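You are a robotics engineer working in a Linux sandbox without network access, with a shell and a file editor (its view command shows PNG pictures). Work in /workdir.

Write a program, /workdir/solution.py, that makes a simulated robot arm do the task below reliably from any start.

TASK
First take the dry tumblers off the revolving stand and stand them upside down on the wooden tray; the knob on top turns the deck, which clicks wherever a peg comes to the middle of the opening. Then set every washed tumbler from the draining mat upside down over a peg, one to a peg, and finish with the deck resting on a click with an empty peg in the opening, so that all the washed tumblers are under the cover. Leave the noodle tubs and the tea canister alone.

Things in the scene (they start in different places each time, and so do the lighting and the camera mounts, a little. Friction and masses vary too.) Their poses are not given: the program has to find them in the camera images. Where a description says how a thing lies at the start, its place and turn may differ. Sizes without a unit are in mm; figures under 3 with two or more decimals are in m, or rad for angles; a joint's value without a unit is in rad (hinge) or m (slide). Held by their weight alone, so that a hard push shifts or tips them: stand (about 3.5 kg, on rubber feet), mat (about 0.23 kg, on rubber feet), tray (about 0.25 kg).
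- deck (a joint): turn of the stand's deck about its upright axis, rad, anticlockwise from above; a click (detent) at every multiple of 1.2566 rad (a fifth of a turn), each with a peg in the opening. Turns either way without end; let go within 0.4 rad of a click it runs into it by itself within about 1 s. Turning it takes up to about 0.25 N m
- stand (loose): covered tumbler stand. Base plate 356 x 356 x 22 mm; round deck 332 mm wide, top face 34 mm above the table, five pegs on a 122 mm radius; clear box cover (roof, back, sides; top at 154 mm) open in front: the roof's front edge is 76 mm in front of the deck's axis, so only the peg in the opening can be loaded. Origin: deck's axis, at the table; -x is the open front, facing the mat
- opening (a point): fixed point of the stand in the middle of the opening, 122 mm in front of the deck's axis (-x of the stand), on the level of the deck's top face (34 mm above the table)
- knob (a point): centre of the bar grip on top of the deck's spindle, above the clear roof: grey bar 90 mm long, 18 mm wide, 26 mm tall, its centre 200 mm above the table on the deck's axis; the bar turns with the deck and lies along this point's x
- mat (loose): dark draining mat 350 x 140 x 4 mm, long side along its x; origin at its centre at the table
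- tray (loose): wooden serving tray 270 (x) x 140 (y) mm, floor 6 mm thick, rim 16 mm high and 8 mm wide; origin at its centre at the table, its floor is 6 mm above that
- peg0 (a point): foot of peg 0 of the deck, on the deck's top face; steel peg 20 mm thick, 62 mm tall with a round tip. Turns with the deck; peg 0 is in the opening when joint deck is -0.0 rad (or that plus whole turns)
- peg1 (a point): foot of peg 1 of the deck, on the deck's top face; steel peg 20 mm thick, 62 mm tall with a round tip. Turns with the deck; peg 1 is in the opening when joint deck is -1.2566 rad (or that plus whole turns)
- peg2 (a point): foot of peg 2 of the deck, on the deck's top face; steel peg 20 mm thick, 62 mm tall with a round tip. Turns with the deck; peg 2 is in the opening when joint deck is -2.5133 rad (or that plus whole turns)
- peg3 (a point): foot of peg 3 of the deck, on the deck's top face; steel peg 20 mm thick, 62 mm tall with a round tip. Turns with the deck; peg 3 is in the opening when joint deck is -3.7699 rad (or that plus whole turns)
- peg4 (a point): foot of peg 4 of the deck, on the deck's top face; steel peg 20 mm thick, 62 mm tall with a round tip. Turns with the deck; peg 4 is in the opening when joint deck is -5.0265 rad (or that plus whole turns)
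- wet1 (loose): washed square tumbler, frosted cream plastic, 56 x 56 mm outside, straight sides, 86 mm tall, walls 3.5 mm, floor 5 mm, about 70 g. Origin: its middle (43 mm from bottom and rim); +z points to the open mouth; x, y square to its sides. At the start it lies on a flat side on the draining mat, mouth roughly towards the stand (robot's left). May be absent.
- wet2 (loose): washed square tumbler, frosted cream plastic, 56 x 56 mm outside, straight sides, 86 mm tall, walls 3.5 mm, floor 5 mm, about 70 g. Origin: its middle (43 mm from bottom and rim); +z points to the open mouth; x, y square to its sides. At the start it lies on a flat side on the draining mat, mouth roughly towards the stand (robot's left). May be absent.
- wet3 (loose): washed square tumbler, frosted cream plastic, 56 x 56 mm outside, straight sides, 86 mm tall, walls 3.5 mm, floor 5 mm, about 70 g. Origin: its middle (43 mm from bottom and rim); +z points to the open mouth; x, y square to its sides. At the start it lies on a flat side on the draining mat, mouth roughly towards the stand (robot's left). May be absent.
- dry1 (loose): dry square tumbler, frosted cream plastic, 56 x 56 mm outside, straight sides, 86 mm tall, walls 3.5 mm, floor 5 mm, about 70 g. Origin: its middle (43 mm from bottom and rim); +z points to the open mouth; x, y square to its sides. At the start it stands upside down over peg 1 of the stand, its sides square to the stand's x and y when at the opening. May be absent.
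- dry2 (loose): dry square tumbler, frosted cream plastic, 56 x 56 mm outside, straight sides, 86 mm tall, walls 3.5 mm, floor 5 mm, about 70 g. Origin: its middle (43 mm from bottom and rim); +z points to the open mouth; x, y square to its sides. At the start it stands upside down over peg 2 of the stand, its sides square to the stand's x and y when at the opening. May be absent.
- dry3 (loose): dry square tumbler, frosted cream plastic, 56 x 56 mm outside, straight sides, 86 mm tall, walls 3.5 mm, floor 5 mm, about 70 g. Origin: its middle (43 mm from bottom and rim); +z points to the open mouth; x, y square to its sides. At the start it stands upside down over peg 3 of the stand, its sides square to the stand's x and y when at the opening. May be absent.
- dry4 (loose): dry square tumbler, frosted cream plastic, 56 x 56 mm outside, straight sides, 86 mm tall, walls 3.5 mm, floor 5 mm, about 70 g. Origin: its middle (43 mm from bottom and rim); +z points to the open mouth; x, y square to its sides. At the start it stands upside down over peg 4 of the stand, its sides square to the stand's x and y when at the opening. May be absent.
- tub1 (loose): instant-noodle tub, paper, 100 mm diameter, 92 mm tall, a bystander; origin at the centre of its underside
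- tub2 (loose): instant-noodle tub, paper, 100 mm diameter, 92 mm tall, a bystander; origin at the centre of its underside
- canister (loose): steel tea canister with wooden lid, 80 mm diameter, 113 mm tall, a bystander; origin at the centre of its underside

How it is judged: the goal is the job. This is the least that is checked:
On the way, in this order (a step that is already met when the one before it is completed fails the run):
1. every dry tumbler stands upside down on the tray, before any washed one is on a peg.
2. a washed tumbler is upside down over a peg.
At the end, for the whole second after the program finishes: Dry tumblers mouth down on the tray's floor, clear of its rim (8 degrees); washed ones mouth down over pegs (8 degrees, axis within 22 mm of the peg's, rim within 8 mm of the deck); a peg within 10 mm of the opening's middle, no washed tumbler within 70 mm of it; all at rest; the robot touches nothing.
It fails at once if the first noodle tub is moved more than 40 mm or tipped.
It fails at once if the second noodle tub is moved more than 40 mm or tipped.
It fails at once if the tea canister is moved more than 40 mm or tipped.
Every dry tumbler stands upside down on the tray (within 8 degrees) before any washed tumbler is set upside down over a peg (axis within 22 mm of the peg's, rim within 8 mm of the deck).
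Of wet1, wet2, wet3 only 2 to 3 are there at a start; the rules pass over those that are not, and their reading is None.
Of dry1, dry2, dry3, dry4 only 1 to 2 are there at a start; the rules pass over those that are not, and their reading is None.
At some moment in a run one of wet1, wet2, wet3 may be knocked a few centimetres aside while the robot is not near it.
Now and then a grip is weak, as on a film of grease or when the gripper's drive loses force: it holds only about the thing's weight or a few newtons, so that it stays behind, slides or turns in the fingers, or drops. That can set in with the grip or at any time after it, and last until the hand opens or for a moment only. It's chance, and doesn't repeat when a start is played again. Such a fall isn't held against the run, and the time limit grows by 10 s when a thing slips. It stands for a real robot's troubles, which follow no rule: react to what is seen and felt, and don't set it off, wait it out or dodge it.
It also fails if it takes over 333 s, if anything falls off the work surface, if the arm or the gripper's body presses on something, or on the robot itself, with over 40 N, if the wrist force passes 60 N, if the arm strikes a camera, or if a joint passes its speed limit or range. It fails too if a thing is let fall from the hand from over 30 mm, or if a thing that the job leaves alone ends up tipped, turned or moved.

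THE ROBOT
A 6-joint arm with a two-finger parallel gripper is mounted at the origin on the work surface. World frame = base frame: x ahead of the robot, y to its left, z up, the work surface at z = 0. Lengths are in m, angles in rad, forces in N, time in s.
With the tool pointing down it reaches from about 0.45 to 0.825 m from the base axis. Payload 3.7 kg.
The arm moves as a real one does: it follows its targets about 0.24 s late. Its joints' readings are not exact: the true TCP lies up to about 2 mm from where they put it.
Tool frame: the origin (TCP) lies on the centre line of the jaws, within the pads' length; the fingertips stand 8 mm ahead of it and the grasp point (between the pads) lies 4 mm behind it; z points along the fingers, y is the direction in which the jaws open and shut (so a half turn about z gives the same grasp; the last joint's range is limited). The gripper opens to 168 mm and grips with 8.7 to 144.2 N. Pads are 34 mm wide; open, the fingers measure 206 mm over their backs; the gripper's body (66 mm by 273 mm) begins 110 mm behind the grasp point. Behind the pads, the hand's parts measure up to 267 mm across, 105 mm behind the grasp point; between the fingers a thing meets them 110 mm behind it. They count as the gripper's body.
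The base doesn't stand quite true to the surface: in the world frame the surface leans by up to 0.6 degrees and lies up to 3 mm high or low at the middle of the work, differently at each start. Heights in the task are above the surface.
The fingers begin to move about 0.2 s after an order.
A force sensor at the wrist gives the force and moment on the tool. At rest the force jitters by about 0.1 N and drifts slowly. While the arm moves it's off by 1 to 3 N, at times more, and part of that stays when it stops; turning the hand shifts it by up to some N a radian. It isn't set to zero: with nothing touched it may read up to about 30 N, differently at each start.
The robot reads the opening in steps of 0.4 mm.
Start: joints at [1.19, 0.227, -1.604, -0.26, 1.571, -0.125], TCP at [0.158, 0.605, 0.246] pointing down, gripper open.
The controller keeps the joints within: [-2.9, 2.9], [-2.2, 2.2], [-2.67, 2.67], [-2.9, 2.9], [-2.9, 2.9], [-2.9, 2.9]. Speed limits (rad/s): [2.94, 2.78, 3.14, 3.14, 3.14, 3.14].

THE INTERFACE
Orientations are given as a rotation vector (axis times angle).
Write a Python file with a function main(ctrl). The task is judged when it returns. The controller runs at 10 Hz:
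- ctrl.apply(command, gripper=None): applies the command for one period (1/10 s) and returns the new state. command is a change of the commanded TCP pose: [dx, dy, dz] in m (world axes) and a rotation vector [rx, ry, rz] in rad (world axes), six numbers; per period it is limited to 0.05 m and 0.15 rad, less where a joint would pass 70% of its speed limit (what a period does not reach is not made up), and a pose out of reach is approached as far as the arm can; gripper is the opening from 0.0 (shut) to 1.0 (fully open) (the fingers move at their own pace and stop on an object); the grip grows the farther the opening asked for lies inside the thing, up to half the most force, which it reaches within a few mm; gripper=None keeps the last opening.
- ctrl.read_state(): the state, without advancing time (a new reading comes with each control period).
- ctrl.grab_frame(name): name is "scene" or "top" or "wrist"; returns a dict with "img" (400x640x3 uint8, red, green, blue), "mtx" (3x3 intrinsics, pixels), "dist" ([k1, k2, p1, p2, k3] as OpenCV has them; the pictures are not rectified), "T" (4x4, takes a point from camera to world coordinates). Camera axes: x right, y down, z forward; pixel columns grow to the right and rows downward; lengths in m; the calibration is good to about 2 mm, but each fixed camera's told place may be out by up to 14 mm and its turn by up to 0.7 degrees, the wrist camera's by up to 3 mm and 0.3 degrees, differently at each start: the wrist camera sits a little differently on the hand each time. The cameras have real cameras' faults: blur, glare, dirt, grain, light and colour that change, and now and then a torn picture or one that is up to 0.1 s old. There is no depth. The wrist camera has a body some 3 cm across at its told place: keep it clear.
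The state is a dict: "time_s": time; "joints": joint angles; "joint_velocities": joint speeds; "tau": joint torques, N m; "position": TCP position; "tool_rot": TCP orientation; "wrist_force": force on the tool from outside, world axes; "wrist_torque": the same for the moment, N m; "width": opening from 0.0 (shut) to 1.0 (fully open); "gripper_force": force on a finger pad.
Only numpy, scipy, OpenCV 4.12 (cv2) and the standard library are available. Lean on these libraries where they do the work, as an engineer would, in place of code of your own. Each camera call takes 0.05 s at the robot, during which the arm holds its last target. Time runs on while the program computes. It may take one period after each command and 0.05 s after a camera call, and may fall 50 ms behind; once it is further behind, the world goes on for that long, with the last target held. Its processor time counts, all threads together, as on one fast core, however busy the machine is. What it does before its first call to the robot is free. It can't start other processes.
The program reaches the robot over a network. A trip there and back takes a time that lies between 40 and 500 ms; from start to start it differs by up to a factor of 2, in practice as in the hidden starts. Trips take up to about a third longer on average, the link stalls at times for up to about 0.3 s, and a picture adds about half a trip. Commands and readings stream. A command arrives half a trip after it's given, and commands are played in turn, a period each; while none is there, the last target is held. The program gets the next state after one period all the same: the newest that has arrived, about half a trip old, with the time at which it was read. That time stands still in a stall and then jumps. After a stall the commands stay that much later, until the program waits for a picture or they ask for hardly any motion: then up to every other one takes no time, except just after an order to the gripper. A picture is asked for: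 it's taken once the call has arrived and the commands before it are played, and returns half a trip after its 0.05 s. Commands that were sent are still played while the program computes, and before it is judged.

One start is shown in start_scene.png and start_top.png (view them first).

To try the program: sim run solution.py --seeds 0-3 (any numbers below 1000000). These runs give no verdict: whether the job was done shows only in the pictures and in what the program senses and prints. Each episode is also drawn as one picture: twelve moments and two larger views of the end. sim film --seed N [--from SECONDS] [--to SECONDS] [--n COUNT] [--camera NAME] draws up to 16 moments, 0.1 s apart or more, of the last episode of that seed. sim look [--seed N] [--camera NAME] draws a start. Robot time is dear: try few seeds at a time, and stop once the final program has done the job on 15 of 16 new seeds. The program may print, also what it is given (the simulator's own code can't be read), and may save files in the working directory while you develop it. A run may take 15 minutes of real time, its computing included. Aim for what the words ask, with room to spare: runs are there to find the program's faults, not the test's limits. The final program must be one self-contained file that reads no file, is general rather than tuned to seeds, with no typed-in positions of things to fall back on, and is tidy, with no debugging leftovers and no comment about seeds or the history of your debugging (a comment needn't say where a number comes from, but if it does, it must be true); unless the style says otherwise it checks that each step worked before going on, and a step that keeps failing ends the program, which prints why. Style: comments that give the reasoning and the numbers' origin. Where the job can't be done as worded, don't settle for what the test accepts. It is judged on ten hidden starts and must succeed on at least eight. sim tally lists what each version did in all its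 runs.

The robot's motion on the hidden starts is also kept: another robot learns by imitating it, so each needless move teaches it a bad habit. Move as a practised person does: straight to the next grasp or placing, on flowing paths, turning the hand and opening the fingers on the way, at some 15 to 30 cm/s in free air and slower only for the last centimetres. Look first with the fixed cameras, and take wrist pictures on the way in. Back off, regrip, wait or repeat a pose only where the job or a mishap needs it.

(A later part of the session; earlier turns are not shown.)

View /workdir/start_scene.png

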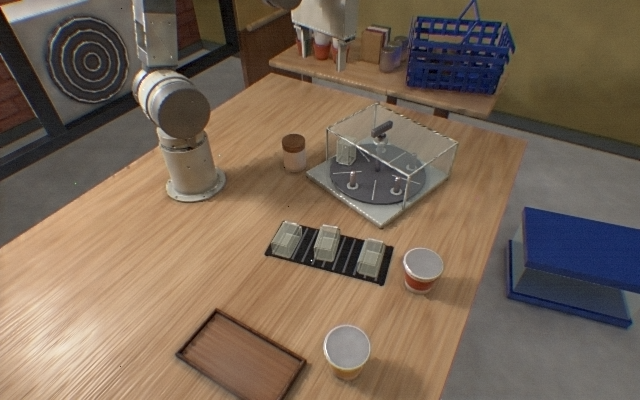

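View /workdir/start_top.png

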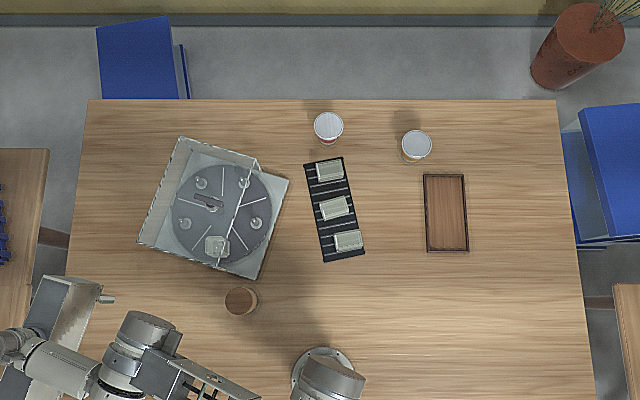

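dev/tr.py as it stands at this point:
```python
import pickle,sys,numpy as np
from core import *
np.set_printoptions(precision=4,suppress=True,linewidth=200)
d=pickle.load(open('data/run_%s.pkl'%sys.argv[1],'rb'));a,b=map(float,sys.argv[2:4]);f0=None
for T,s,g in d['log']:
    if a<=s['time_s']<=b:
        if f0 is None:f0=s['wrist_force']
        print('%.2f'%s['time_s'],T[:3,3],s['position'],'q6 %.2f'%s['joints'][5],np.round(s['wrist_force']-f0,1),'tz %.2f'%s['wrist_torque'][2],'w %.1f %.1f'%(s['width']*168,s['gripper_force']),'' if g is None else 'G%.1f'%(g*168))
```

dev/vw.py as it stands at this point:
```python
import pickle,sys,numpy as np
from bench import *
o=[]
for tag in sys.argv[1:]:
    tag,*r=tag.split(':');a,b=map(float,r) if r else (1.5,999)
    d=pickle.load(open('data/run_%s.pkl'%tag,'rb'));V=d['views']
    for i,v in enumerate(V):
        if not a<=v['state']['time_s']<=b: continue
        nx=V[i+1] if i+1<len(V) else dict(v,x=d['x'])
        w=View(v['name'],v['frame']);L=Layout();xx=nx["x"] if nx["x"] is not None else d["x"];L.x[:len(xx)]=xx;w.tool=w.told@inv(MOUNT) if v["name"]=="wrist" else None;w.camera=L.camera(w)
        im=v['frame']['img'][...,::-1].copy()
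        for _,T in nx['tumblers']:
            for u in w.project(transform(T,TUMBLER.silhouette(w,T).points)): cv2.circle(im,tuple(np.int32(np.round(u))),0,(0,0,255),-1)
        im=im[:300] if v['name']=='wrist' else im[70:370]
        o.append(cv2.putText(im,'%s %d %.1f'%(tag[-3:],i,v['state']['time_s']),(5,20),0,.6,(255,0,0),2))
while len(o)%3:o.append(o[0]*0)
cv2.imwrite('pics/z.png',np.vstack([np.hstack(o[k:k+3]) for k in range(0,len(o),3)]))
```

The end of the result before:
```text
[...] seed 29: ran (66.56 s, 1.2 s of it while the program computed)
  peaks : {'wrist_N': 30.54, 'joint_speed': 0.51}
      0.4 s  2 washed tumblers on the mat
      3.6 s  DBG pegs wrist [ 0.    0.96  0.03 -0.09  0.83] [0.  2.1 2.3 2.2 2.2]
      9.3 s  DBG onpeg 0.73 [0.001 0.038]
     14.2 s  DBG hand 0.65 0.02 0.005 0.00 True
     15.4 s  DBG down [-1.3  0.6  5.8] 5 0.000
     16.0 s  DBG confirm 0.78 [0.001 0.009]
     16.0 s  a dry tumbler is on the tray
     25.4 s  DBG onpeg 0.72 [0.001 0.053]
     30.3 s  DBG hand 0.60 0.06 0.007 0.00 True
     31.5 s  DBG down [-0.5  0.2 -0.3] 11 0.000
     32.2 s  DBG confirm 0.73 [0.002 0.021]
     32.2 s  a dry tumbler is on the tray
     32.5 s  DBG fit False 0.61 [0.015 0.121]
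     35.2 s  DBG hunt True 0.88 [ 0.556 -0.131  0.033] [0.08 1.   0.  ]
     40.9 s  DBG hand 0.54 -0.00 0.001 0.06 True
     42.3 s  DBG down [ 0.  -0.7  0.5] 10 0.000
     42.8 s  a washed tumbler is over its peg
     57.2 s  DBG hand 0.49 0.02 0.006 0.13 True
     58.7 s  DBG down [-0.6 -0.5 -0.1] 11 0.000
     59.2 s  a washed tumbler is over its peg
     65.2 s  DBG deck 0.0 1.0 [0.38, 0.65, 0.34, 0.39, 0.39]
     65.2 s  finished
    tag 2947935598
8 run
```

```bash
cd /workdir; export OMP_NUM_THREADS=1; python3 dev/tr.py 2857570517 57.5 59.2; echo;python3 dev/tr.py 2857578177 56.3 58.3; echo; python3 dev/tr.py 2918480633 23.5 26.8;  python3 dev/vw.py 2857570517:49:59 2937101750:0:0.2 2937101750:15:18 2937101750:38:41
```

View /workdir/pics/z.png

```text
57.59 [0.5296 0.1351 0.1634] [0.5448 0.1177 0.1592] q6 1.26 [0. 0. 0.] tz 0.11 w 57.2 70.3 
57.69 [0.5259 0.1395 0.165 ] [0.5374 0.1268 0.1623] q6 1.37 [ 0.3  0.8 -0.4] tz 0.14 w 57.2 70.3 
57.79 [0.5247 0.141  0.1655] [0.5318 0.1333 0.1646] q6 1.45 [ 0.3  1.1 -1. ] tz 0.16 w 57.2 70.3 
57.88 [0.5247 0.141  0.1655] [0.5286 0.1371 0.1658] q6 1.49 [ 0.1  0.2 -0.6] tz 0.13 w 57.2 70.3 
57.99 [0.5247 0.141  0.1655] [0.5268 0.1392 0.1665] q6 1.52 [-0.   0.1 -0.2] tz 0.09 w 57.2 70.3 
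58.31 [0.5247 0.141  0.1655] [0.5252 0.1407 0.1662] q6 1.54 [ 0.5 -0.1 -0.5] tz 0.07 w 57.2 70.3 G57.3
58.40 [0.5246 0.141  0.1634] [0.5252 0.1408 0.1661] q6 1.54 [ 0.4  0.1 -0.3] tz 0.07 w 57.2 70.3 
58.51 [0.5245 0.1411 0.1583] [0.5252 0.1409 0.165 ] q6 1.54 [ 0.7 -0.2 -0.3] tz 0.08 w 57.2 70.3 
58.61 [0.5245 0.1411 0.1504] [0.5252 0.1409 0.1617] q6 1.54 [ 0.5 -0.1  0.2] tz 0.08 w 57.5 1.9 
58.71 [0.5244 0.1411 0.1395] [0.5252 0.141  0.1558] q6 1.54 [ 0.1 -0.1  0.9] tz 0.07 w 57.2 0.0 
58.81 [0.5244 0.1411 0.1265] [0.5252 0.141  0.1472] q6 1.54 [0.3 0.3 1. ] tz 0.07 w 57.2 0.0 
58.91 [0.5244 0.1411 0.1149] [0.5255 0.1414 0.137 ] q6 1.54 [-7.8 -4.9 25.4] tz 1.28 w 57.2 15.9 

56.38 [ 0.4125 -0.1003  0.029 ] [ 0.413  -0.1003  0.0304] q6 -2.48 [0. 0. 0.] tz 0.85 w 56.1 71.0 
56.48 [ 0.4125 -0.1003  0.029 ] [ 0.413  -0.1003  0.0304] q6 -2.48 [-0.7  0.1  1.2] tz 0.95 w 56.1 71.0 
56.58 [ 0.4125 -0.1003  0.0323] [ 0.413  -0.1003  0.0304] q6 -2.48 [-0.9  0.   1.6] tz 0.98 w 56.1 71.0 
56.68 [ 0.4125 -0.1003  0.0401] [ 0.413  -0.1003  0.0305] q6 -2.48 [ 6.2 -1.3 -8.8] tz -0.12 w 56.1 71.0 
56.78 [ 0.4125 -0.1003  0.0541] [ 0.4115 -0.0989  0.0318] q6 -2.48 [  5.4   1.8 -12.9] tz -0.01 w 56.1 71.0 
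56.88 [ 0.4133 -0.0981  0.0708] [ 0.4113 -0.0986  0.038 ] q6 -2.48 [  6.    2.1 -13.2] tz -0.03 w 56.1 13.3 
56.98 [ 0.4162 -0.0901  0.0817] [ 0.412  -0.099   0.0482] q6 -2.47 [  5.8   1.1 -12.7] tz -0.02 w 55.8 72.1 G56.2
57.08 [ 0.4162 -0.0901  0.0817] [ 0.4139 -0.0976  0.0628] q6 -2.44 [  6.1  -0.1 -11.6] tz -0.04 w 55.8 72.1 
57.18 [ 0.4162 -0.0901  0.0817] [ 0.416  -0.0946  0.0742] q6 -2.39 [ 6.   0.5 -9.6] tz -0.08 w 55.8 72.1 
57.28 [ 0.4162 -0.0901  0.0817] [ 0.4168 -0.0923  0.0798] q6 -2.36 [  6.4   1.7 -10.2] tz -0.10 w 55.8 36.3 
57.38 [ 0.4162 -0.0901  0.0817] [ 0.4165 -0.0907  0.0813] q6 -2.34 [  5.7   2.1 -10.8] tz -0.06 w 56.1 0.1 
57.48 [ 0.4161 -0.0902  0.081 ] [ 0.416  -0.0899  0.0814] q6 -2.34 [  4.3   1.3 -10.1] tz 0.16 w 56.1 0.4 
57.58 [ 0.416  -0.0905  0.0795] [ 0.4164 -0.0895  0.0818] q6 -2.33 [ 6.1  2.  -8.7] tz -0.15 w 56.1 0.7 
57.68 [ 0.4159 -0.091   0.0771] [ 0.4164 -0.0895  0.0818] q6 -2.33 [ 6.   2.3 -9. ] tz -0.12 w 56.1 0.6 
57.78 [ 0.4156 -0.0916  0.0738] [ 0.4172 -0.0902  0.0817] q6 -2.34 [ 6.7  2.6 -7. ] tz -0.25 w 56.1 1.4 
57.88 [ 0.4154 -0.0924  0.0699] [ 0.4183 -0.0904  0.0805] q6 -2.34 [8.7 5.8 7.7] tz -0.71 w 56.1 8.0 
57.98 [ 0.4151 -0.0931  0.066 ] [ 0.4211 -0.0906  0.0796] q6 -2.35 [12.8  6.  27.9] tz -1.40 w 56.1 16.9 
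58.08 [ 0.4148 -0.0939  0.0621] [ 0.4248 -0.0911  0.0787] q6 -2.36 [19.1  7.7 47.2] tz -2.46 w 56.1 26.0 

23.53 [0.4982 0.2154 0.1674] [0.4944 0.1895 0.1791] q6 1.29 [0. 0. 0.] tz 0.03 w 56.1 14.5 
23.64 [0.4987 0.2173 0.1667] [0.4961 0.2013 0.1734] q6 1.40 [ 1.1  0.3 -0.2] tz 0.04 w 56.1 14.5 
23.73 [0.4987 0.2173 0.1667] [0.497  0.2085 0.17  ] q6 1.48 [ 0.6 -0.3 -0.6] tz 0.04 w 56.1 14.5 
23.83 [0.4987 0.2173 0.1667] [0.4977 0.2134 0.1679] q6 1.53 [ 0.5  0.6 -0.2] tz 0.04 w 56.1 14.5 
24.21 [0.4987 0.2173 0.1667] [0.4992 0.2169 0.1681] q6 1.57 [ 0.2 -0.6  0.6] tz 0.05 w 56.1 14.5 
24.31 [0.4987 0.2173 0.1657] [0.4991 0.2171 0.1678] q6 1.57 [ 0.1 -0.5  0.7] tz 0.05 w 56.1 14.5 
24.41 [0.4987 0.2174 0.1633] [0.4991 0.2172 0.1672] q6 1.57 [ 0.1 -0.4  0.7] tz 0.04 w 56.1 14.5 
24.51 [0.4987 0.2175 0.1597] [0.4992 0.2174 0.1656] q6 1.58 [ 0.5 -0.7  0.7] tz 0.04 w 56.1 14.5 
24.61 [0.4987 0.2176 0.1547] [0.4991 0.2175 0.1628] q6 1.58 [ 0.1 -0.7  1. ] tz 0.06 w 56.1 14.5 
24.71 [0.4987 0.2177 0.1487] [0.499  0.2177 0.1586] q6 1.58 [ 0.2 -1.1  0.6] tz 0.04 w 56.1 14.5 
24.82 [0.4987 0.2177 0.1427] [0.4988 0.2178 0.1528] q6 1.58 [ 0.4 -0.8  0.7] tz 0.05 w 56.1 14.5 
24.91 [0.4987 0.2177 0.1367] [0.4988 0.2179 0.1478] q6 1.58 [-0.5 -0.8  0.6] tz 0.05 w 56.1 14.5 
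25.01 [0.4988 0.2177 0.1307] [0.4988 0.2179 0.1421] q6 1.58 [ 0.5 -0.3  0.8] tz 0.04 w 56.1 14.5 
25.12 [0.4988 0.2177 0.1247] [0.4989 0.2179 0.1358] q6 1.58 [ 0.1 -0.6  1. ] tz 0.05 w 56.1 14.5 
25.21 [0.4988 0.2177 0.1187] [0.4989 0.2179 0.1304] q6 1.58 [ 0.3 -0.7  0.6] tz 0.05 w 56.1 14.5 
25.31 [0.4988 0.2177 0.1127] [0.4987 0.218  0.1244] q6 1.58 [ 0.7 -0.4  0.5] tz 0.03 w 56.1 14.5 
25.41 [0.4988 0.2177 0.107 ] [0.4983 0.2181 0.1181] q6 1.58 [ 0.2 -0.5  0.7] tz 0.05 w 56.1 14.5 
25.51 [0.4988 0.2177 0.1018] [0.4983 0.2181 0.1124] q6 1.58 [ 0.5 -0.5  0.7] tz 0.05 w 56.1 14.5 
25.62 [0.4988 0.2177 0.097 ] [0.4986 0.218  0.1066] q6 1.58 [ 0.4 -0.6  0.1] tz 0.03 w 56.1 14.5 
25.71 [0.4988 0.2177 0.0927] [0.4987 0.2179 0.102 ] q6 1.58 [-0.3 -0.9  0.1] tz 0.04 w 56.1 14.5 
25.81 [0.4988 0.2177 0.0887] [0.4988 0.218  0.0974] q6 1.58 [ 0.7 -1.2  0.3] tz 0.05 w 56.1 14.5 
25.92 [0.4988 0.2177 0.0851] [0.4989 0.2179 0.0929] q6 1.58 [ 0.6 -0.7  0.3] tz 0.04 w 56.1 14.5 
26.01 [0.4988 0.2177 0.0823] [0.4989 0.2179 0.0892] q6 1.58 [ 0.4 -1.4  0.2] tz 0.04 w 56.1 14.5 
26.11 [0.4988 0.2177 0.0804] [0.4988 0.2179 0.0858] q6 1.58 [-0.2 -1.4  0.5] tz 0.06 w 56.1 14.5 
26.21 [0.4988 0.2177 0.0794] [0.499  0.218  0.0836] q6 1.58 [-0.2 -2.9  9.5] tz 0.08 w 55.8 72.1 
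26.31 [0.4988 0.2177 0.0793] [0.4999 0.2185 0.0837] q6 1.59 [-1.4 -3.6 16.3] tz 0.24 w 55.8 72.1 G55.9
26.41 [0.499  0.218  0.0836] [0.5003 0.2188 0.0837] q6 1.59 [-1.4 -3.7 17.1] tz 0.25 w 55.8 72.1 G86.0
26.51 [0.499  0.218  0.0836] [0.5    0.2187 0.0839] q6 1.58 [0.3 0.7 7.1] tz 0.02 w 55.8 72.1 
26.62 [0.499  0.218  0.0836] [0.5    0.218  0.0839] q6 1.58 [ 0.1 -1.   1.2] tz 0.05 w 59.3 0.0 
26.71 [0.499  0.218  0.0836] [0.5    0.2179 0.0843] q6 1.57 [ 0.3 -0.6  1.5] tz 0.05 w 71.7 0.0
```

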